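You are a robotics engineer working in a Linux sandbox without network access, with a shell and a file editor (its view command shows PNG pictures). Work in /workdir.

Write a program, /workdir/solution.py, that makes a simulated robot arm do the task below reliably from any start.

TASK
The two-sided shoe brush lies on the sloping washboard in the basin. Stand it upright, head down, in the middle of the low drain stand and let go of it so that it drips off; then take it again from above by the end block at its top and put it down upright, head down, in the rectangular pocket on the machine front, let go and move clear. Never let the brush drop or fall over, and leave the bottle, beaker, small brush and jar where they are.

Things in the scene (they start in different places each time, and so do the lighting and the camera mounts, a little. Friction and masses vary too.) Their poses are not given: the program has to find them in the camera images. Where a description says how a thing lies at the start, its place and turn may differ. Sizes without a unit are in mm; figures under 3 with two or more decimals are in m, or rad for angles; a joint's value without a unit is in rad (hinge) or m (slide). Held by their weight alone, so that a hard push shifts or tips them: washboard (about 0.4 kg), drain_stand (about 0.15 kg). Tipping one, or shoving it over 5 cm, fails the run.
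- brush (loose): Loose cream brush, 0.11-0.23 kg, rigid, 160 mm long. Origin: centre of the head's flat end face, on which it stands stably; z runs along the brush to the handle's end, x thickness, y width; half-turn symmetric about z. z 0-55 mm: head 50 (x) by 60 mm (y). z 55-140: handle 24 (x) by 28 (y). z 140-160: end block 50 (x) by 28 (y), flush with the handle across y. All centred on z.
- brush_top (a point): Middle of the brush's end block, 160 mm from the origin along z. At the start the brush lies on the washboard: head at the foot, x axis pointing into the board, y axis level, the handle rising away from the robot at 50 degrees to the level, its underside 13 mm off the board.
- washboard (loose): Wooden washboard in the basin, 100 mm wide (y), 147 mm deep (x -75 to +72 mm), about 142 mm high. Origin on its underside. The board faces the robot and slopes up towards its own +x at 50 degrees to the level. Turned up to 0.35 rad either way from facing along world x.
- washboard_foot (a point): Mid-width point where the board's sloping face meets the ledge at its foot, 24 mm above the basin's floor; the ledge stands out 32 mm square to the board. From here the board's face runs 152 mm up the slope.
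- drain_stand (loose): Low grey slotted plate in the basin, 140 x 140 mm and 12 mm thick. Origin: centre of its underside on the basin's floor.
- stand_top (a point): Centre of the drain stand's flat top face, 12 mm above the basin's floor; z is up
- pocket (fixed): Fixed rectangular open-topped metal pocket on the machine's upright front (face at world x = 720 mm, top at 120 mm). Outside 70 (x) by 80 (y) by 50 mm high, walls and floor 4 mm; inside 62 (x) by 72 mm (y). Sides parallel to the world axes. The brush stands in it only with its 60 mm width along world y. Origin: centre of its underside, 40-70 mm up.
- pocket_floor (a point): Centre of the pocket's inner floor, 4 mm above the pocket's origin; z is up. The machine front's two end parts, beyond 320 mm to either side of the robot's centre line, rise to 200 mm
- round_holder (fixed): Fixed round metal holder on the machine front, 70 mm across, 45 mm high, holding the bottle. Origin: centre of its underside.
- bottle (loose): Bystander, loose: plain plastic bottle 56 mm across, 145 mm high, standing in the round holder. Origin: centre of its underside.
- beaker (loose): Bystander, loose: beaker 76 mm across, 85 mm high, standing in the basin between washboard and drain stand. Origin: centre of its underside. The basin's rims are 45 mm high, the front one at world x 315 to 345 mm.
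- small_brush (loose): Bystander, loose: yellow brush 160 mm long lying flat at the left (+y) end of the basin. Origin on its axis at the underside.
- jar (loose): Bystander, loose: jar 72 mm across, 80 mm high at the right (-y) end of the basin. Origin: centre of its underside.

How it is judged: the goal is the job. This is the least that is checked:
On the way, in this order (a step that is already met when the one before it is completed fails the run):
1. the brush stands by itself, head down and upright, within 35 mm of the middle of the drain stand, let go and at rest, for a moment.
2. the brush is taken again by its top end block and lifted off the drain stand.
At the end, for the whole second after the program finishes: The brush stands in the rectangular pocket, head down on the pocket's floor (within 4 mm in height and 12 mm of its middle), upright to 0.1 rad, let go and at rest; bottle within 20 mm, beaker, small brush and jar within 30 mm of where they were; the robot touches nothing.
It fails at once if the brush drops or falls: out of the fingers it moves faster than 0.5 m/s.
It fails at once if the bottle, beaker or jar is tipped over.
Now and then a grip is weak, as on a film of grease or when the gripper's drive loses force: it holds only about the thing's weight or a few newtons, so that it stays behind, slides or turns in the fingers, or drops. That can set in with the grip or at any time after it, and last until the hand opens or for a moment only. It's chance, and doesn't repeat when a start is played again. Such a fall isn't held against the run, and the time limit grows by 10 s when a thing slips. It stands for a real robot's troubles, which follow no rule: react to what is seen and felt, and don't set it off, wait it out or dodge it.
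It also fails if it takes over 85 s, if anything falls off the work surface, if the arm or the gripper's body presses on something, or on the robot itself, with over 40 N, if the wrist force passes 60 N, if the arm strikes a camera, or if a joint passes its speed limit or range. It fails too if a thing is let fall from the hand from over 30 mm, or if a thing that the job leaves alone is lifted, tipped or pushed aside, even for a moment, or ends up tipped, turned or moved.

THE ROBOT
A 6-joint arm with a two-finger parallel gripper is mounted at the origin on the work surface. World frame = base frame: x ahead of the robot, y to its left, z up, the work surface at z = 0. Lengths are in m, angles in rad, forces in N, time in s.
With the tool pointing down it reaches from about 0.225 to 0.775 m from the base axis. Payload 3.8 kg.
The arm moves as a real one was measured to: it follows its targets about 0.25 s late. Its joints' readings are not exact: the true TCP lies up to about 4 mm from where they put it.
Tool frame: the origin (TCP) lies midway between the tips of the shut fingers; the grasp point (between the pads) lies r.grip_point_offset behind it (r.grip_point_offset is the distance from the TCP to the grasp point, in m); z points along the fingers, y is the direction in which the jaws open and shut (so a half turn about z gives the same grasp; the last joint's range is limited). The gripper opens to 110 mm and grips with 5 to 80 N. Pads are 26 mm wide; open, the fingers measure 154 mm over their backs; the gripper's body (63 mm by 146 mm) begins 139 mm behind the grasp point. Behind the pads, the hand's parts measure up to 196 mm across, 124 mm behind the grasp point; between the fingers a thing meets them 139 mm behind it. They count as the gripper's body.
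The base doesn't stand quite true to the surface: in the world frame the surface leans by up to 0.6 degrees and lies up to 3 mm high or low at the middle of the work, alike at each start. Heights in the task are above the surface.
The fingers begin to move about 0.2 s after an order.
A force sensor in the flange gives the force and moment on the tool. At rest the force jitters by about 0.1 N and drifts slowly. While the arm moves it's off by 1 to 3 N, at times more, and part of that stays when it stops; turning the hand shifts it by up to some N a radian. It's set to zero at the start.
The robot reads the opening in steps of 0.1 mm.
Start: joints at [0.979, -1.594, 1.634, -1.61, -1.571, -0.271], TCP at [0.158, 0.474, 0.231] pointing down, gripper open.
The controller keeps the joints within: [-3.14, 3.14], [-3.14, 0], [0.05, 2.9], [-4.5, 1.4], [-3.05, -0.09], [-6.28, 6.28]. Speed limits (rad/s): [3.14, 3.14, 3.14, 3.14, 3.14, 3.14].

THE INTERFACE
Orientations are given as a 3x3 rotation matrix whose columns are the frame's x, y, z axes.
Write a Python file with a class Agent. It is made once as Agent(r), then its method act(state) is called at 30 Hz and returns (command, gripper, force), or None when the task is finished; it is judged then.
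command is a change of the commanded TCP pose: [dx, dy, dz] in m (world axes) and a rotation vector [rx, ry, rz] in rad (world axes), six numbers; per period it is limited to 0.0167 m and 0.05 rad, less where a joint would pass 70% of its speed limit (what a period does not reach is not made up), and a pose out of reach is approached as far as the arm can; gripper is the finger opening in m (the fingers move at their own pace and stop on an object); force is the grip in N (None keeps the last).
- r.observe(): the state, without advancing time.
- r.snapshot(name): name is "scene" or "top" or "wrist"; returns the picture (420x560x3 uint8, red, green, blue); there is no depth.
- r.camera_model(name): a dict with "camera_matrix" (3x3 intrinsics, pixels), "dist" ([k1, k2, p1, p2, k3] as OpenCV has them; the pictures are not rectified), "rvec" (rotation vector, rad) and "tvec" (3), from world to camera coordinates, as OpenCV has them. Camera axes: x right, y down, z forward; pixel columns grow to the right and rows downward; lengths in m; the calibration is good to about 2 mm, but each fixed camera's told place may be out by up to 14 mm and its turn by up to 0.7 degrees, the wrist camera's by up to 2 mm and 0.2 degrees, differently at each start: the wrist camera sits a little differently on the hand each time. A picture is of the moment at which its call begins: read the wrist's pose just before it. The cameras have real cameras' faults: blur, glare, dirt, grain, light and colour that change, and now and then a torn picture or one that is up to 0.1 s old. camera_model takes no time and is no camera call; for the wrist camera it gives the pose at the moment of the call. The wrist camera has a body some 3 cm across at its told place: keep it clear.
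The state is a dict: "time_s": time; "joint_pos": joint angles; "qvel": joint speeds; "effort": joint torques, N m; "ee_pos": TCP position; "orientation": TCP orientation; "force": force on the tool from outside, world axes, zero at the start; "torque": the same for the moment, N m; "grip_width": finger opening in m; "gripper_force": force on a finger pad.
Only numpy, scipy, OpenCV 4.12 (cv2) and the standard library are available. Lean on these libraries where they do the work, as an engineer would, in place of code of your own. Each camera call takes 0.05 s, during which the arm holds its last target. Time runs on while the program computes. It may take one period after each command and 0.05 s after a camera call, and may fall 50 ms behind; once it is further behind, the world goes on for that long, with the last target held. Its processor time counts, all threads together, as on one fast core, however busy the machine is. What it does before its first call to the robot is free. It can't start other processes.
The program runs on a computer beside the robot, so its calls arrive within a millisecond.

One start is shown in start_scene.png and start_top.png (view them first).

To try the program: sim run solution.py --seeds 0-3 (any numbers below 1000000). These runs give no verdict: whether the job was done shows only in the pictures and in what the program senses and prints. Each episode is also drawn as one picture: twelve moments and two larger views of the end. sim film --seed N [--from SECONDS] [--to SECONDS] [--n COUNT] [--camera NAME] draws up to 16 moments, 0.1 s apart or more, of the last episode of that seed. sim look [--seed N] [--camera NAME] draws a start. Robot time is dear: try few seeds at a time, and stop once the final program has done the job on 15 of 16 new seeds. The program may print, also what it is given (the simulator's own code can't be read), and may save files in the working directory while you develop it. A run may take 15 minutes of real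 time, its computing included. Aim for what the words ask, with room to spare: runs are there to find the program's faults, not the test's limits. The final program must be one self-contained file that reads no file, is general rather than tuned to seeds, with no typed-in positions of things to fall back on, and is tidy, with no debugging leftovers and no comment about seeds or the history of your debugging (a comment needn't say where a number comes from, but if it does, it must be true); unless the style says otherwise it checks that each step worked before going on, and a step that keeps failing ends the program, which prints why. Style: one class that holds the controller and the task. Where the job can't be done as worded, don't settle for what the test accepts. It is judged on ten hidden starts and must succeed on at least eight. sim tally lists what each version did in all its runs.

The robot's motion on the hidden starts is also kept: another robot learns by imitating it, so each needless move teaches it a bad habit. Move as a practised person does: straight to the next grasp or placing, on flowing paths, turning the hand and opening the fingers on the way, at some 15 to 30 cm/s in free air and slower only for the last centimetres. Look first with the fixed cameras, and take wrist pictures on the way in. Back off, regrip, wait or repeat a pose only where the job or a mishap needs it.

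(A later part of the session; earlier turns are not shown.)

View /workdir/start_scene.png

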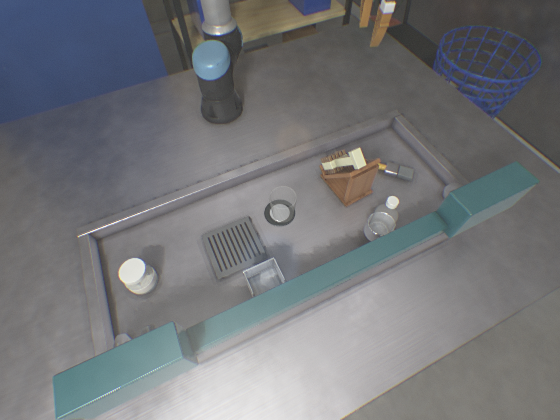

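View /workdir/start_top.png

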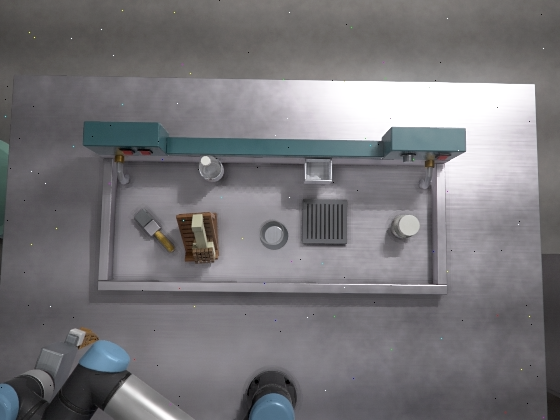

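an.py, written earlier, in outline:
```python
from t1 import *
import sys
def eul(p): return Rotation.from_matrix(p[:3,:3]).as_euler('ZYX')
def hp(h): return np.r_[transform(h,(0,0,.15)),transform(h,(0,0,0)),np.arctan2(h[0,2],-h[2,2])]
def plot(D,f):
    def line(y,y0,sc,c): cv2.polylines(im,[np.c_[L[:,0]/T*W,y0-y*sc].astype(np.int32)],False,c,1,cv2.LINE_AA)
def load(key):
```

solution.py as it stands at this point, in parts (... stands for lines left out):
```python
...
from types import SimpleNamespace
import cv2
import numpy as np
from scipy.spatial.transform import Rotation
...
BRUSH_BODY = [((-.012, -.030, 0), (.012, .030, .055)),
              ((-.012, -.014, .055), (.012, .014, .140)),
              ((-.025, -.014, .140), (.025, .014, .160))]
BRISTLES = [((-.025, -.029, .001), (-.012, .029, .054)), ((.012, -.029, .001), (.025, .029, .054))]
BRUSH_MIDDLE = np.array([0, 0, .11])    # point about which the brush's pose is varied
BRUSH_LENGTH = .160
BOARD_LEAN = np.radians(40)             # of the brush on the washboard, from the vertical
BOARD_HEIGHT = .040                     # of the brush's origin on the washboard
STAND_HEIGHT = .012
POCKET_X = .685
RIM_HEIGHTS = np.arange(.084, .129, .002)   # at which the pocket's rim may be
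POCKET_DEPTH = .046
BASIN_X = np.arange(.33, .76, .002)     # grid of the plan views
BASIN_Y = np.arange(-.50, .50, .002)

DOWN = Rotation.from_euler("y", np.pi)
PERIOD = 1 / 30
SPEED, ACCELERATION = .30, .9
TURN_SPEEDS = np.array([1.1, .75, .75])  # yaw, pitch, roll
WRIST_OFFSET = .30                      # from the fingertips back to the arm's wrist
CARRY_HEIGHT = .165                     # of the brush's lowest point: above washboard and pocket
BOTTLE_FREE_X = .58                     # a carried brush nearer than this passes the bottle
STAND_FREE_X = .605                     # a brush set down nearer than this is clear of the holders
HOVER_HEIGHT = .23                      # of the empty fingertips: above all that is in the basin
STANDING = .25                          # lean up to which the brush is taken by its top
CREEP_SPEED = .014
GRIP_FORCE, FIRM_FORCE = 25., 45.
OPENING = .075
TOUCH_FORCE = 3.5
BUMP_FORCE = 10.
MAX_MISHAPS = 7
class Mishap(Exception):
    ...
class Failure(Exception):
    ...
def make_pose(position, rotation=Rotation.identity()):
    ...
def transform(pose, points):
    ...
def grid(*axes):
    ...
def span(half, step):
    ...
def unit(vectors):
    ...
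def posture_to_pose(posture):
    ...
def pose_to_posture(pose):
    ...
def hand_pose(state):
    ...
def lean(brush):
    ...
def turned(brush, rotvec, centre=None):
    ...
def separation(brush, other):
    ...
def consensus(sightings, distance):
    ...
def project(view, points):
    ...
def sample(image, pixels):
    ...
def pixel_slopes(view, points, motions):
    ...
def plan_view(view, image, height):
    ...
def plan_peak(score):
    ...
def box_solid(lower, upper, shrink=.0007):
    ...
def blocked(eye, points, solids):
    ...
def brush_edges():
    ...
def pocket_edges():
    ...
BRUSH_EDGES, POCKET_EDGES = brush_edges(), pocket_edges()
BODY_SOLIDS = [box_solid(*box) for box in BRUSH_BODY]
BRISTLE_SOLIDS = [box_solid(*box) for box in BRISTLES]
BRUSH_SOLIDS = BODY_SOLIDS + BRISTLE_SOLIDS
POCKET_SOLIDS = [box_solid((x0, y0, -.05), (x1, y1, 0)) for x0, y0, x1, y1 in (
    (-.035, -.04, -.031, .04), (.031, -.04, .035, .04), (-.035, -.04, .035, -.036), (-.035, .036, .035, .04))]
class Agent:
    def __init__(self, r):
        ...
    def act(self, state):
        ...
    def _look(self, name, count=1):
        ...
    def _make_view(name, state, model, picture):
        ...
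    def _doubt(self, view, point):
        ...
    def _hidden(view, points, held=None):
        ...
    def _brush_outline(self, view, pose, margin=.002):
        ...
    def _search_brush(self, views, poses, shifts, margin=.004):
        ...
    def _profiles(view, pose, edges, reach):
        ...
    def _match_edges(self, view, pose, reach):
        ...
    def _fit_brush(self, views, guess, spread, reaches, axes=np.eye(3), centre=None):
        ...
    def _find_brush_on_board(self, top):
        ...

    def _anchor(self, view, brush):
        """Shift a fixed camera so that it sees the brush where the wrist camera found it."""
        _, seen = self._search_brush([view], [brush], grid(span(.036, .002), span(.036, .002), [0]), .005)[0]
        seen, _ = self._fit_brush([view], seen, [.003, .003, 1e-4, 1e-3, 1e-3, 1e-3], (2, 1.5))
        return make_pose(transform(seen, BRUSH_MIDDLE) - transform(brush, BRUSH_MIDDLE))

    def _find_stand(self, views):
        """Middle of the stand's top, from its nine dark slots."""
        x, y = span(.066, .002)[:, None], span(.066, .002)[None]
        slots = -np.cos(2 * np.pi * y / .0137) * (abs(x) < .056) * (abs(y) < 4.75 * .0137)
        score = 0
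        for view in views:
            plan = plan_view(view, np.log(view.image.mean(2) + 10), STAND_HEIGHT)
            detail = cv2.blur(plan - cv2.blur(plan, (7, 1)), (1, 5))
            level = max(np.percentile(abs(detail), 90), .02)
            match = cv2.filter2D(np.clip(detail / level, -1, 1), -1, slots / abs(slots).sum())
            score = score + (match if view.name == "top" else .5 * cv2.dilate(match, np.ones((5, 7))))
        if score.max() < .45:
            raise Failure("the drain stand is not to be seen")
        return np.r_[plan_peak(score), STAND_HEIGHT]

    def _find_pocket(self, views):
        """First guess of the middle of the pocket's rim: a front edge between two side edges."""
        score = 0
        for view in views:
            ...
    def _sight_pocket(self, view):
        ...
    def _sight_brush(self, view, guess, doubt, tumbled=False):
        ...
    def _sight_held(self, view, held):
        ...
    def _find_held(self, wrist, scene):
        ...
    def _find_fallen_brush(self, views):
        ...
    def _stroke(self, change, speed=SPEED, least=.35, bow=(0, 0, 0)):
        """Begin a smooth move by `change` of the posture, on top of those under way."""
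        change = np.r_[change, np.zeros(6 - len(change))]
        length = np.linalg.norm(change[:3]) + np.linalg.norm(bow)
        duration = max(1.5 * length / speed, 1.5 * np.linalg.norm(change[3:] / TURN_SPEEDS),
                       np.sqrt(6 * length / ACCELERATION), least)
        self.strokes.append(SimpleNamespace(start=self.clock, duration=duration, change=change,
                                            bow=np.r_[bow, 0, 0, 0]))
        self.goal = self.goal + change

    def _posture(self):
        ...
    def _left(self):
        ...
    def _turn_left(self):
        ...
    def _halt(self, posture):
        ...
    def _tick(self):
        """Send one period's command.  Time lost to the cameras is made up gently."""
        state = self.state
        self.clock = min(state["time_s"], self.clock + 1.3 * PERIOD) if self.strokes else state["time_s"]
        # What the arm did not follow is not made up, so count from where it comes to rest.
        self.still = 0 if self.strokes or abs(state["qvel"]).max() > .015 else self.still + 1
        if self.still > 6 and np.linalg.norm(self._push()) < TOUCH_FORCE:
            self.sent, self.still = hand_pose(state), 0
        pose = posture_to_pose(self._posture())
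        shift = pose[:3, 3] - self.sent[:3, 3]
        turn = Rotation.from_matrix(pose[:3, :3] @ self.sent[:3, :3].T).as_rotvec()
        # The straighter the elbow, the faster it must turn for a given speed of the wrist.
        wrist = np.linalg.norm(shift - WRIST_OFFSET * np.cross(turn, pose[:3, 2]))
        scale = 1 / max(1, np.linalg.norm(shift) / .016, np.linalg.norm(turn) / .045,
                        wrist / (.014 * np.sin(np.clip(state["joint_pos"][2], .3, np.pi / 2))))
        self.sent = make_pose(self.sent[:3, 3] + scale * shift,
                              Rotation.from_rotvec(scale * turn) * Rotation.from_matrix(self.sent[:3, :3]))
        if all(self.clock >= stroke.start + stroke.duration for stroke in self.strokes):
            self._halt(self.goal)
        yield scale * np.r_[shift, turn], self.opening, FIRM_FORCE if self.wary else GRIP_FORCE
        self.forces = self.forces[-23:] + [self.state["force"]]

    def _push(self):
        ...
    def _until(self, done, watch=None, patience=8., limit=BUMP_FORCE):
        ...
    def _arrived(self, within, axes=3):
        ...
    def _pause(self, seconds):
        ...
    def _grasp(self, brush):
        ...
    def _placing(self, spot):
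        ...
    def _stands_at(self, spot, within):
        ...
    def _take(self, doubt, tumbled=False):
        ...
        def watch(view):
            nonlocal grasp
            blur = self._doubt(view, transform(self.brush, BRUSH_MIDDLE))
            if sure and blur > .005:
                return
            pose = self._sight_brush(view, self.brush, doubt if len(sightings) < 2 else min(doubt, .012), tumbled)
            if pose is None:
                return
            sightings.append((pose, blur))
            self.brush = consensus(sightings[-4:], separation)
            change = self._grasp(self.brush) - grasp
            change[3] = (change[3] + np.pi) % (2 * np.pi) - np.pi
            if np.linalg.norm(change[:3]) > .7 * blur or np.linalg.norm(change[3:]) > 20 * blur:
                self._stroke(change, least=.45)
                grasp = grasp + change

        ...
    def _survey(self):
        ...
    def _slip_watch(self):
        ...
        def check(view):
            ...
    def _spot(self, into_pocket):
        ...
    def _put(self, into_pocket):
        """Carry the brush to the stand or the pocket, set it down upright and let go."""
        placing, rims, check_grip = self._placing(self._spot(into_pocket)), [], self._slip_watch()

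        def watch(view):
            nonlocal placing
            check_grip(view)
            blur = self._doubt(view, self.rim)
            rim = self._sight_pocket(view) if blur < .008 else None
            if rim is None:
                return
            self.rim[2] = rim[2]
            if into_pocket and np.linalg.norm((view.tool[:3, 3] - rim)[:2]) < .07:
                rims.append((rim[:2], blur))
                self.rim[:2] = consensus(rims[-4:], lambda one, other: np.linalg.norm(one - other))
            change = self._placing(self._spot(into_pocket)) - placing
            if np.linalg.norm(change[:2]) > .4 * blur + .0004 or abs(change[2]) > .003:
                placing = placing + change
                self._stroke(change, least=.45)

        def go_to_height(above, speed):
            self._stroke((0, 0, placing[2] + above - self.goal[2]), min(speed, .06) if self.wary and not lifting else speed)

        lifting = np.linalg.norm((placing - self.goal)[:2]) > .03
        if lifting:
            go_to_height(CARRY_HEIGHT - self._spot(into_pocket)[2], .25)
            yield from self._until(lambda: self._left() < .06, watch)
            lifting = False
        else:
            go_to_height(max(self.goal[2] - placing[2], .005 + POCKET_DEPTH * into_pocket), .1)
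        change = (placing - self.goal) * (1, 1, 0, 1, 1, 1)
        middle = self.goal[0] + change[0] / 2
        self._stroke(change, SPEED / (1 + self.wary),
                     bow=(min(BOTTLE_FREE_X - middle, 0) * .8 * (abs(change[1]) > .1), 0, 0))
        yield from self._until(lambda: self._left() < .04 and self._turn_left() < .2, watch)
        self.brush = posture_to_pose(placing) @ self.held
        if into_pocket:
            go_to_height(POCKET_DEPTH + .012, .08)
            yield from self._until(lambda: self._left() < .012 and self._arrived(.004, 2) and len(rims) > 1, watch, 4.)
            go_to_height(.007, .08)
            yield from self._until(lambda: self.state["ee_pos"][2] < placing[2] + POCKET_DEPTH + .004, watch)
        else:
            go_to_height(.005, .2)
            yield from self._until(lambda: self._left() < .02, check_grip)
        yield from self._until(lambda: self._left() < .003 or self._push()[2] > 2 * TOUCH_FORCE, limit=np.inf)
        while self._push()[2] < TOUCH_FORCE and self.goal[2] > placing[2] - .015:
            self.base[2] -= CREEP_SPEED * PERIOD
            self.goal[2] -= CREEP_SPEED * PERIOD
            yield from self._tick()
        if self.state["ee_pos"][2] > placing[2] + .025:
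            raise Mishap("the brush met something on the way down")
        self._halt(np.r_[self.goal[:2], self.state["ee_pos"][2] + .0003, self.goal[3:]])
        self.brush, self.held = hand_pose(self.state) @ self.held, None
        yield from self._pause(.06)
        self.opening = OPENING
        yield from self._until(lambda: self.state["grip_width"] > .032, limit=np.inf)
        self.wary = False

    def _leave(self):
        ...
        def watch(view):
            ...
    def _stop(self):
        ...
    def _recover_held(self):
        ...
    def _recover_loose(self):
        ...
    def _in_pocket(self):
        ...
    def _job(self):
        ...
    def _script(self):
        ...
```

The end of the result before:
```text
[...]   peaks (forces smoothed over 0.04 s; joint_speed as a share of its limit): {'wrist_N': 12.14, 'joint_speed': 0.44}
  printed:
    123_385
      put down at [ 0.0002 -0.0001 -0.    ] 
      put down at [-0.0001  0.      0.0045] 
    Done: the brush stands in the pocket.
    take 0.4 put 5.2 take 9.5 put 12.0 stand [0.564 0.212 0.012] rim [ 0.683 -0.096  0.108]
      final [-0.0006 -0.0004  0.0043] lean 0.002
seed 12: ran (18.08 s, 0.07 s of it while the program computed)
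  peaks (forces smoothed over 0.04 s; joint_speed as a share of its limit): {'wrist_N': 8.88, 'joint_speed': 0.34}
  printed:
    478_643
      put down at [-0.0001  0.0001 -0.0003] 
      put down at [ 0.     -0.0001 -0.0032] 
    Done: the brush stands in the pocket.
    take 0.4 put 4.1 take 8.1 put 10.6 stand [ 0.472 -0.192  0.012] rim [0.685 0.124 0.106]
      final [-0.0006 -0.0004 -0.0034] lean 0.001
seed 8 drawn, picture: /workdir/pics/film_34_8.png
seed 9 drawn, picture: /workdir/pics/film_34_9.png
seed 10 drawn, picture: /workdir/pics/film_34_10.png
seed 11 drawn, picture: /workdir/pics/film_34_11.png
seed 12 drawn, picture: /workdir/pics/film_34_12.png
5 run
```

```bash
cd /workdir; cat > chk.py <<'E'
from an import *
ims=[];ends=[]
for key in sys.argv[1:]:
    D=load(key);W=[w for w in D['V'] if w['name']=='wrist']
    T=[w for w in W if w['ph']=='take' and w['rim'] is not None and lean(w['brush'])<.1]
    if not T: continue
    w=T[-1];v=mkv(w);c=w['brush'][:3,3];a=np.arange(.1,-.1,-.0008)[:250]
    im=sample(v.image,project(v,np.stack(np.broadcast_arrays(c[0]+a[:,None],c[1]+a[None],.012),-1)))
    im=np.clip(im*200/np.percentile(im,95),0,255).astype(np.uint8)[:,:,::-1].copy();cv2.rectangle(im,(37,37),(212,212),(0,0,255));cv2.putText(im,key,(2,14),0,.5,(0,255,255))
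    e=draw(mkv(W[-1]),np.eye(4),np.zeros((1,1,3)),np.array([315,205]),2,62)
    ims.append(np.vstack([im,e]))
    sh=[o[1] for w in W for k,o in w['res'] if k=='held'];nb=[o is not None for w in W for k,o in w['res'] if k=='brush']
    L=D['L'];sp=np.linalg.norm(np.gradient(L[:,4:7],L[:,0],axis=0),axis=1)
    print(key,'held share min/med %.2f %.2f'%(min(sh),np.median(sh)),'brush seen',''.join('01'[int(x)] for x in nb),'vmax %.2f'%sp.max())
tile(ims,8)
E
python3 chk.py 635_192 320_812 010_740 920_340 358_248 553_936 123_385 478_643; cp pics/o.png pics/c.png; python3 an.py 358_248
```

View /workdir/pics/c.png

View /workdir/pics/p.png

```text
635_192 held share min/med 0.45 0.63 brush seen 11111111111111 vmax 0.35
320_812 held share min/med 0.51 0.67 brush seen 11111111111111 vmax 0.37
010_740 held share min/med 0.49 0.70 brush seen 1111111111111111111 vmax 0.33
920_340 held share min/med 0.57 0.71 brush seen 11111111111111 vmax 0.37
358_248 held share min/med 0.64 0.70 brush seen 1111111111111 vmax 0.37
553_936 held share min/med 0.59 0.69 brush seen 11111111111111 vmax 0.34
123_385 held share min/med 0.59 0.72 brush seen 11111111111111 vmax 0.36
478_643 held share min/med 0.58 0.62 brush seen 11111111111111 vmax 0.38
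1.37 z0.231  B [0.4097 0.2771 0.0402][ 0.4803  0.6996 -0.0004] 
1.58 z0.230  B [0.4086 0.2798 0.0406][ 0.4783  0.7008 -0.0006] 
1.80 z0.229  B [0.4146 0.2761 0.0408][0.4433 0.7021 0.0004] 
2.02 z0.219  B [0.4081 0.2809 0.0403][0.4766 0.7014 0.0019] 
2.23 z0.197  B [0.4074 0.2815 0.0406][0.4777 0.7026 0.0026] 
2.45 z0.169  B [0.4075 0.2804 0.0407][0.4883 0.7031 0.0045] 
2.67 z0.142  B [0.4074 0.2802 0.0409][0.4871 0.7028 0.0045] 
3.38 z0.114  H [-0.0228 -0.0007 -0.041   0.0743 -0.0007  0.0734 -0.7036] 0.70 [-0.0232 -0.0407 -0.7032]
3.60 z0.115  H [-0.0227 -0.0006 -0.0412  0.0739 -0.0007  0.0735 -0.6999] 0.73 [-0.0232 -0.0407 -0.7032]
3.82 z0.129  H [-0.0229 -0.0005 -0.0423  0.0727 -0.0005  0.0733 -0.6913] 0.72 [-0.0232 -0.0407 -0.7032]
4.03 z0.164  H [-0.0223 -0.0008 -0.0411  0.0733 -0.0007  0.0744 -0.6915] 0.67 [-0.0232 -0.0407 -0.7032]
4.25 z0.209  H [-0.0225 -0.0008 -0.0412  0.0732 -0.0006  0.0743 -0.6919] 0.64 [-0.0232 -0.0407 -0.7032]
4.47 z0.248  H [-0.0227 -0.0006 -0.0419  0.0729 -0.0006  0.0737 -0.6911] 0.70 [-0.0232 -0.0407 -0.7032]
4.68 z0.264  H [-0.023  -0.0005 -0.0425  0.0725 -0.0005  0.0731 -0.6906] 0.69 [-0.0232 -0.0407 -0.7032]
4.90 z0.268  H [-0.023  -0.0006 -0.0423  0.0726 -0.0004  0.0732 -0.6912] 0.74 [-0.0232 -0.0407 -0.7032]
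5.12 z0.269  H [-0.0231 -0.0005 -0.0426  0.0725 -0.0004  0.073  -0.6909] 0.78 [-0.0232 -0.0407 -0.7032]
5.33 z0.269  H [-0.0231 -0.0005 -0.0426  0.0725 -0.0005  0.0729 -0.6914] 0.77 [-0.0232 -0.0407 -0.7032]
5.55 z0.269  H [-0.0221 -0.0009 -0.0402  0.0742 -0.0007  0.0748 -0.697 ] 0.72 [-0.0232 -0.0407 -0.7032]
5.77 z0.268  H [-0.0222 -0.0009 -0.0402  0.0743 -0.0007  0.0747 -0.6989] 0.70 [-0.0232 -0.0407 -0.7032]
5.98 z0.268  H [-0.0223 -0.001  -0.0403  0.0744 -0.0007  0.0745 -0.6999] 0.67 [-0.0232 -0.0407 -0.7032]
6.20 z0.268  H [-0.0223 -0.001  -0.0405  0.0742 -0.0006  0.0743 -0.6989] 0.68 [-0.0232 -0.0407 -0.7032]
6.42 z0.268  H [-0.0222 -0.0012 -0.04    0.0746 -0.001   0.0747 -0.7008] 0.67 [-0.0232 -0.0407 -0.7032]
6.63 z0.269  H [-0.0222 -0.0012 -0.0401  0.0744 -0.0011  0.0746 -0.7004] 0.66 [-0.0232 -0.0407 -0.7032]
6.85 z0.268  H [-0.0224 -0.001  -0.0407  0.0741 -0.001   0.0741 -0.6988] 0.65 [-0.0232 -0.0407 -0.7032]
7.07 z0.256  H [-0.0229 -0.0007 -0.0422  0.0732 -0.0007  0.0729 -0.6959] 0.64 [-0.0232 -0.0407 -0.7032]
7.28 z0.225  H [-0.023  -0.0006 -0.0427  0.073  -0.0007  0.0725 -0.6946] 0.64 [-0.0232 -0.0407 -0.7032]
9.90 z0.171  B [ 0.6019 -0.292   0.0101][0.001  0.0001 0.0009] 
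10.12 z0.185  B [ 0.6038 -0.2909  0.0102][-0.009  -0.0007  0.0013] 
10.33 z0.184  B [ 0.6032 -0.2909  0.01  ][-0.0114  0.0014  0.0013] 
10.55 z0.167  B [ 0.6035 -0.2907  0.0097][-0.01    0.0026  0.0013] 
11.27 z0.140  H [-0.0001 -0.0001 -0.0212  0.0014 -0.0001  0.1288 -0.0098] 0.66 P [ 0.686 -0.165  0.118] [ 0.0003 -0.0196 -0.0014]
11.48 z0.141  H [-0.     -0.0003 -0.0211  0.0015 -0.0002  0.1289 -0.0098] 0.70 P [ 0.686 -0.165  0.118] [ 0.0003 -0.0196 -0.0014]
11.70 z0.159  H [-0.     -0.0002 -0.021   0.0016 -0.0001  0.1289 -0.0111] 0.73 P [ 0.686 -0.164  0.118] [ 0.0003 -0.0196 -0.0014]
11.92 z0.200  H [ 0.0002 -0.0005 -0.0206  0.0018 -0.0004  0.1294 -0.0108] 0.75 P [ 0.686 -0.164  0.118] [ 0.0003 -0.0196 -0.0014]
12.13 z0.247  H [ 0.0002 -0.0005 -0.0206  0.0017 -0.0004  0.1294 -0.0104] 0.72 P [ 0.687 -0.162  0.118] [ 0.0003 -0.0196 -0.0014]
12.35 z0.286  H [ 0.0002 -0.0006 -0.0205  0.0019 -0.0005  0.1295 -0.0115] 0.74 P [ 0.687 -0.163  0.118] [ 0.0003 -0.0196 -0.0014]
12.57 z0.303  H [ 0.0002 -0.0003 -0.0209  0.0017 -0.0002  0.1291 -0.0105] 0.71 P [ 0.687 -0.161  0.118] [ 0.0003 -0.0196 -0.0014]
12.78 z0.307  H [ 0.     -0.0004 -0.0212  0.0019 -0.0003  0.1288 -0.0122] 0.69 [ 0.0003 -0.0196 -0.0014]
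13.00 z0.307  H [-0.0001 -0.0002 -0.0216  0.0016 -0.0002  0.1284 -0.0112] 0.70 [ 0.0003 -0.0196 -0.0014]
13.22 z0.301  H [-0.     -0.0001 -0.0214  0.0014 -0.0001  0.1286 -0.0097] 0.68 P [ 0.685 -0.163  0.118] [ 0.0003 -0.0196 -0.0014]
13.43 z0.287  H [-0.     -0.     -0.0212  0.0017 -0.      0.1288 -0.0115] 0.69 P [ 0.685 -0.163  0.118] [ 0.0003 -0.0196 -0.0014]
13.65 z0.272  H [-0.     -0.0002 -0.0213  0.0016 -0.0003  0.1287 -0.0107] 0.71 P [ 0.685 -0.163  0.118] [ 0.0003 -0.0196 -0.0014]
13.87 z0.259  H [ 0.0001 -0.0001 -0.0211  0.0018 -0.0002  0.1289 -0.0113] 0.70 P [ 0.686 -0.163  0.118] [ 0.0003 -0.0196 -0.0014]
16.18 z0.235  B [ 0.6826 -0.1647  0.0686][-0.0192 -0.0014  0.0014] 
16.40 z0.264  B [ 0.6855 -0.1637  0.0679][-0.0281  0.0012  0.0013]
```

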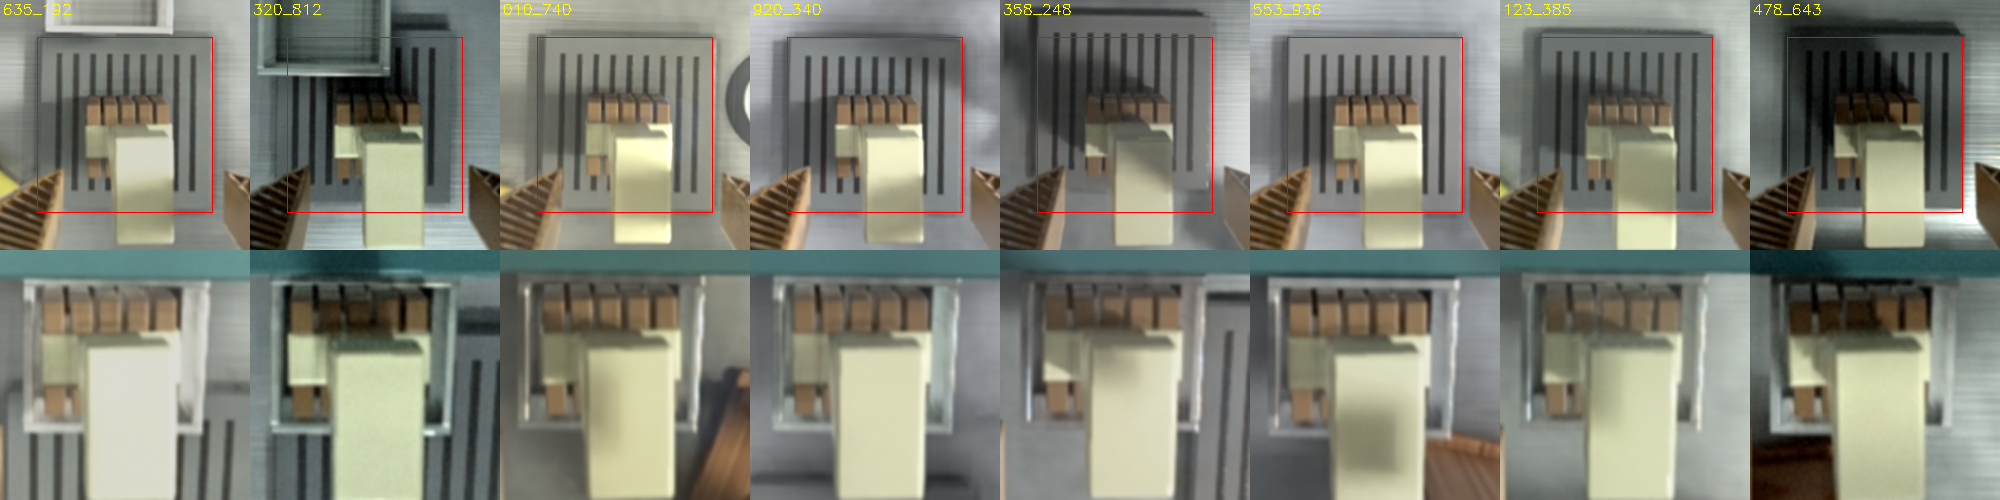

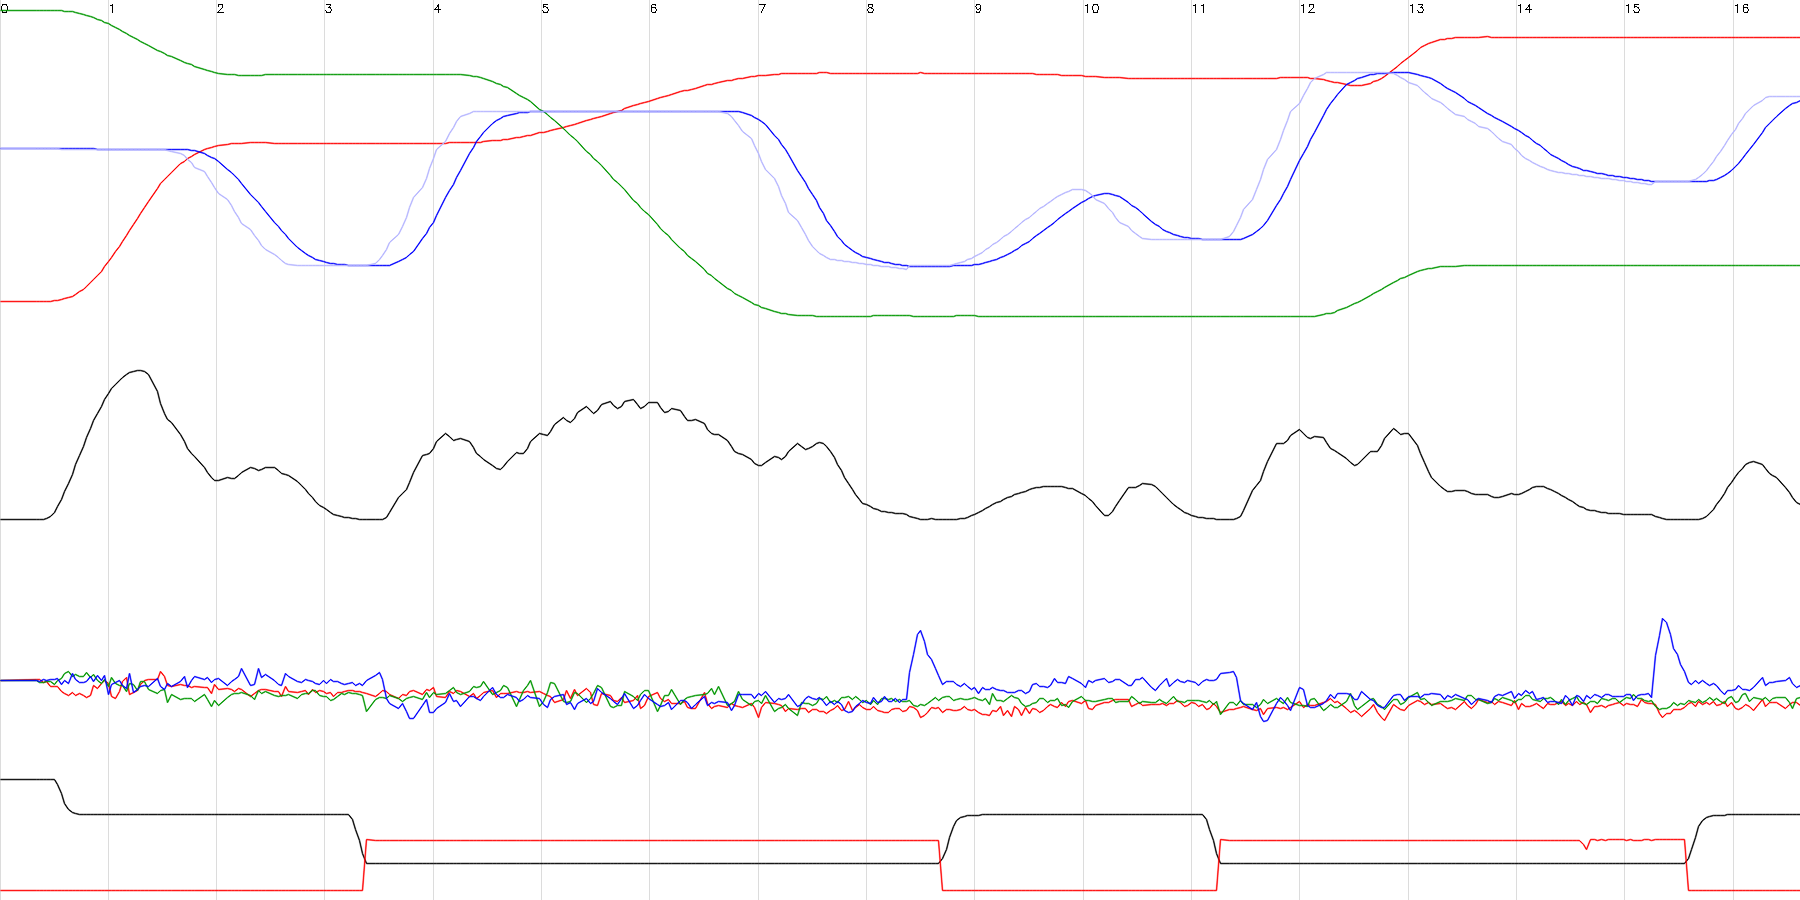

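```bash
cd /workdir; python3 - <<'E'
exec(open('ed.py').read())
between('    def _find_stand','        if score.max() < .45','''    def _find_stand(self, views):
        """Middle of the stand's top, from its nine dark slots and the two edges beside them."""
        x, y = span(.074, .002)[:, None], span(.074, .002)[None]
        slots = -np.cos(2 * np.pi * y / SLOT_PITCH) * (abs(x) < .056) * (abs(y) < 4.75 * SLOT_PITCH)
        sides = 1. * (abs(x) < .07) * (abs(abs(y) - .07) < .003)
        score = 0
        for view in views:
            plan = plan_view(view, np.log(view.image.mean(2) + 10), STAND_HEIGHT)
            detail = cv2.blur(plan - cv2.blur(plan, (7, 1)), (1, 5))
            detail = np.clip(detail / max(np.percentile(abs(detail), 95), .02), -1, 1)
            match = (cv2.filter2D(detail, -1, slots / abs(slots).sum())
                     + .3 * cv2.filter2D(abs(detail), -1, sides / sides.sum()))
            score = score + (match if view.name == "top" else .7 * cv2.dilate(match, np.ones((5, 7))))
''')
sub('POCKET_X =','SLOT_PITCH = .0137\nPOCKET_X =')
sub('STAND_FREE_X = .605','STAND_FREE_X = .612')
sub('(abs(change[1]) > .1)','(abs(change[1]) > .15)')
sub('''        self.strokes.append(''','''        if not self.strokes:
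            self.clock = self.state["time_s"] - PERIOD
        self.strokes.append(''')
sub('''min(state["time_s"], self.clock + 1.3 * PERIOD) if self.strokes else state["time_s"]''','''min(state["time_s"], self.clock + 1.3 * PERIOD)''')
sub('''                self._stroke(change, least=.45)

        def go_to''','''                self._stroke(change if lowering else change[:2], least=.45)

        def go_to''')
between('        def go_to_height','        change = (placing - self.goal)','''        def go_to_height(above, speed):
            self._stroke((0, 0, placing[2] + above - self.goal[2]), min(speed, .07) if self.wary and lowering else speed)

        lowering = False
        if np.linalg.norm((placing - self.goal)[:2]) > .03:
            go_to_height(CARRY_HEIGHT - self._spot(into_pocket)[2], .25)
            yield from self._until(lambda: self._left() < .06, watch)
        else:
            go_to_height(max(self.goal[2] - placing[2], .01 + POCKET_DEPTH * into_pocket), .1)
''')
sub('''        self.brush = posture_to_pose(placing) @ self.held
''','''        self.brush, lowering = posture_to_pose(placing) @ self.held, True
''')
save()
E
cat > t5.py <<'E'
from an import *
import glob
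for f in sorted(glob.glob('d/r*.pk')):
    try: D=load(f[3:10]);an=D['V'][-1]['anchors'];V=[mkv(dict(w,anchors=an)) for w in D['V'][:2]]
    except Exception: continue
    print(f,A._find_stand(V),A._find_pocket(V),D['V'][-1]['rim'],[a[:2,3] for a in an.values()])
E
python3 t5.py
cat > inj.py <<'E'

_pt=Agent._put
MODES={'701_646':('lay',3.1),'920_340':('lay',1.4),'478_643':('lay',.3),'553_936':('edge',-2.2),'010_740':('lay',-1.7),'018_583':('belief',.4),'803_482':('pulse',3),'123_385':('pulse2',2)}
def _lay(s,yaw):
    s._stroke((0,0,.15));yield from s._until(lambda:s._left()<.02)
    p=s._placing(s.stand);p[3]=yaw;p[4]+=np.pi/2;p[:3]=0;T=posture_to_pose(p)@s.held
    p[:3]=s.stand+(0,0,.031)-transform(T,(0,0,.06))
    s._stroke(p+(0,0,.2,0,0,0)-s.goal);yield from s._until(lambda:not s.strokes)
    s._stroke((0,0,-.195),.15);yield from s._until(lambda:not s.strokes)
    while s._push()[2]<3.5 and s.goal[2]>p[2]-.012:
        s.base[2]-=.0004;s.goal[2]-=.0004;yield from s._tick()
    s._halt(np.r_[s.goal[:2],s.state['ee_pos'][2],s.goal[3:]]);T=hand_pose(s.state)@s.held;print('laid',T[:3,3],T[:3,2],T[:3,1]);s.held=None;s.opening=.06
    yield from s._pause(.5);s._stroke((0,0,.2));yield from s._pause(1.5)
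    raise Mishap('injected')
def _put(s,into):
    m,a=MODES[s.key]
    if not getattr(s,'did',0):
        if m=='lay': s.did=1;yield from _lay(s,a)
        if m=='edge':
            s.did=1;yield from _pt(s,False)
            s._stroke((0,0,.13));yield from s._pause(1)
            p=np.array([0,0,0,-np.pi/2,-.9,0]);p[:3]=transform(s.brush,(0,0,.1))+.0189*posture_to_pose(p)[:3,2]
            s._stroke(p+(0,0,.15,0,0,0)-s.goal);yield from s._until(lambda:not s.strokes);s._stroke((0,0,-.15));yield from s._pause(1.7)
            s.opening=0;yield from s._pause(.6);s.held=np.linalg.inv(hand_pose(s.state))@s.brush
            yield from _lay(s,a)
    return (yield from _pt(s,into))
Agent._put=_put
_gr=Agent._grasp
def _grasp(s,b):
    p=_gr(s,b)
    if MODES[s.key][0]=='belief' and s.nput==0:
        pad=p[:3]+(0,0,.0189);p[4]+=.4;p[:3]=pad+.0189*posture_to_pose(p)[:3,2]
    return p
Agent._grasp=_grasp
def inject(s,st,o):
    m,a=MODES[s.key];dt=st['time_s']-getattr(s,'tput',99)
    if m=='belief' and s.nput==1 and dt>1.2 and not getattr(s,'did',0):
        s.did=1;s.held=turned(s.held,(0,.4,0),np.array([0,0,-.0189]));print('belief',np.arctan2(s.held[0,2],-s.held[2,2]))
    if m.startswith('pulse') and s.nput==(2 if m=='pulse2' else 1) and dt>1.8 and getattr(s,'did',0)<a:
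        s.did=getattr(s,'did',0)+1;return o[0],.029,o[2]
    return o
E
cat solution.py devtail.py inj.py > dev.py; for k in 3 8 12 5; do sim run dev.py --seeds $k-$k; done
```

```text
d/r010_740.pk [0.468 0.13  0.012] [ 0.678 -0.146  0.106] [ 0.683 -0.152  0.112] [array([0.0154, 0.0016]), array([0.0017, 0.0106])]
d/r018_583.pk [ 0.586 -0.102  0.012] [0.68  0.188 0.106] [0.68  0.188 0.106] [array([-0.    , -0.0006]), array([-0.0011, -0.003 ])]
d/r123_385.pk [0.564 0.212 0.012] [ 0.686 -0.092  0.106] [ 0.683 -0.096  0.108] [array([-0.0129, -0.0001]), array([-0.0035, -0.0077])]
d/r320_812.pk [ 0.602 -0.198  0.012] [ 0.678 -0.166  0.106] [ 0.683 -0.173  0.106] [array([-0.0077,  0.018 ]), array([ 0.0072, -0.004 ])]
d/r358_248.pk [ 0.62  -0.29   0.012] [ 0.686 -0.164  0.106] [ 0.685 -0.163  0.118] [array([0.0169, 0.0089]), array([-0.0108,  0.0118])]
d/r478_643.pk [ 0.47  -0.192  0.012] [0.684 0.12  0.106] [0.685 0.124 0.106] [array([0.0035, 0.009 ]), array([ 0.009 , -0.0037])]
d/r553_936.pk [0.504 0.174 0.012] [ 0.682 -0.18   0.106] [ 0.684 -0.182  0.12 ] [array([-0.0007,  0.002 ]), array([0.0037, 0.0088])]
d/r635_192.pk [0.576 0.15  0.012] [0.684 0.158 0.106] [0.685 0.165 0.098] [array([0.0091, 0.0013]), array([-0.0091, -0.0017])]
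d/r902_767.pk [0.594 0.28  0.012] [ 0.682 -0.088  0.106] [ 0.682 -0.088  0.106] [array([ 0.0007, -0.0055]), array([0.0061, 0.0012])]
d/r920_340.pk [0.518 0.178 0.012] [0.682 0.172 0.106] [0.685 0.176 0.106] [array([ 0.0032, -0.0078]), array([ 0.0168, -0.0059])]
seed 3: stopped at 11.17 s: the arm or the gripper's body pressed on something with over 40 N (11.17 s, 0.07 s of it while the program computed)
  peaks (forces smoothed over 0.04 s; joint_speed as a share of its limit): {'wrist_N': 7.37, 'joint_speed': 0.48}
  printed:
    701_646
seed 3 drawn, picture: /workdir/pics/film_35_3.png
1 run
seed 8: ran (42.21 s, 5.51 s of it while the program computed)
  peaks (forces smoothed over 0.04 s; joint_speed as a share of its limit): {'wrist_N': 8.9, 'joint_speed': 0.49}
  printed:
    920_340
    laid [0.5099 0.1189 0.039 ] [ 0.1698  0.9855 -0.    ] [-0.9855  0.1698 -0.0002]
    13.4 s: injected
    fallen [0.5003 0.1262 0.0256] [ 0.2346  0.9719 -0.0194] [-0.972   0.2348  0.0063]
      put down at [-0.0001 -0.      0.0026] 
      put down at [-0.0001 -0.     -0.001 ] 
    Done: the brush stands in the pocket.
    take 0.4 take 22.5 put 26.9 take 32.9 put 35.9 stand [0.52  0.178 0.012] rim [0.685 0.175 0.106]
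      final [ 0.0002  0.0001 -0.0013] lean 0.001
seed 8 drawn, picture: /workdir/pics/film_36_8.png
1 run
seed 12: stopped at 8.69 s: the arm or the gripper's body pressed on something with over 40 N (gripper body/arm wrist3 on bottle_c3) (8.69 s, 0.08 s of it while the program computed)
  peaks (forces smoothed over 0.04 s; joint_speed as a share of its limit): {'wrist_N': 41.06, 'joint_speed': 0.23}
  printed:
    478_643
    8.7 s: the hand bumped into something
seed 12 drawn, picture: /workdir/pics/film_37_12.png
1 run
seed 5: ran (20.19 s, 0.23 s of it while the program computed)
  peaks (forces smoothed over 0.04 s; joint_speed as a share of its limit): {'wrist_N': 12.01, 'joint_speed': 0.34}
  printed:
    018_583
    5.5 s: the brush slipped in the fingers
    belief -0.7009843944475409
    found held [-0.0091  0.0007 -0.0491] -0.29007552360345856
      put down at [-0.     -0.      0.0023] 
      put down at [ 0.0002 -0.0001  0.0023] 
    Done: the brush stands in the pocket.
    take 0.4 put 4.5 put 6.3 take 11.4 put 13.4 stand [ 0.592 -0.104  0.012] rim [0.687 0.185 0.116]
      final [ 0.0001 -0.0003  0.0018] lean 0.000
seed 5 drawn, picture: /workdir/pics/film_38_5.png
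1 run
```

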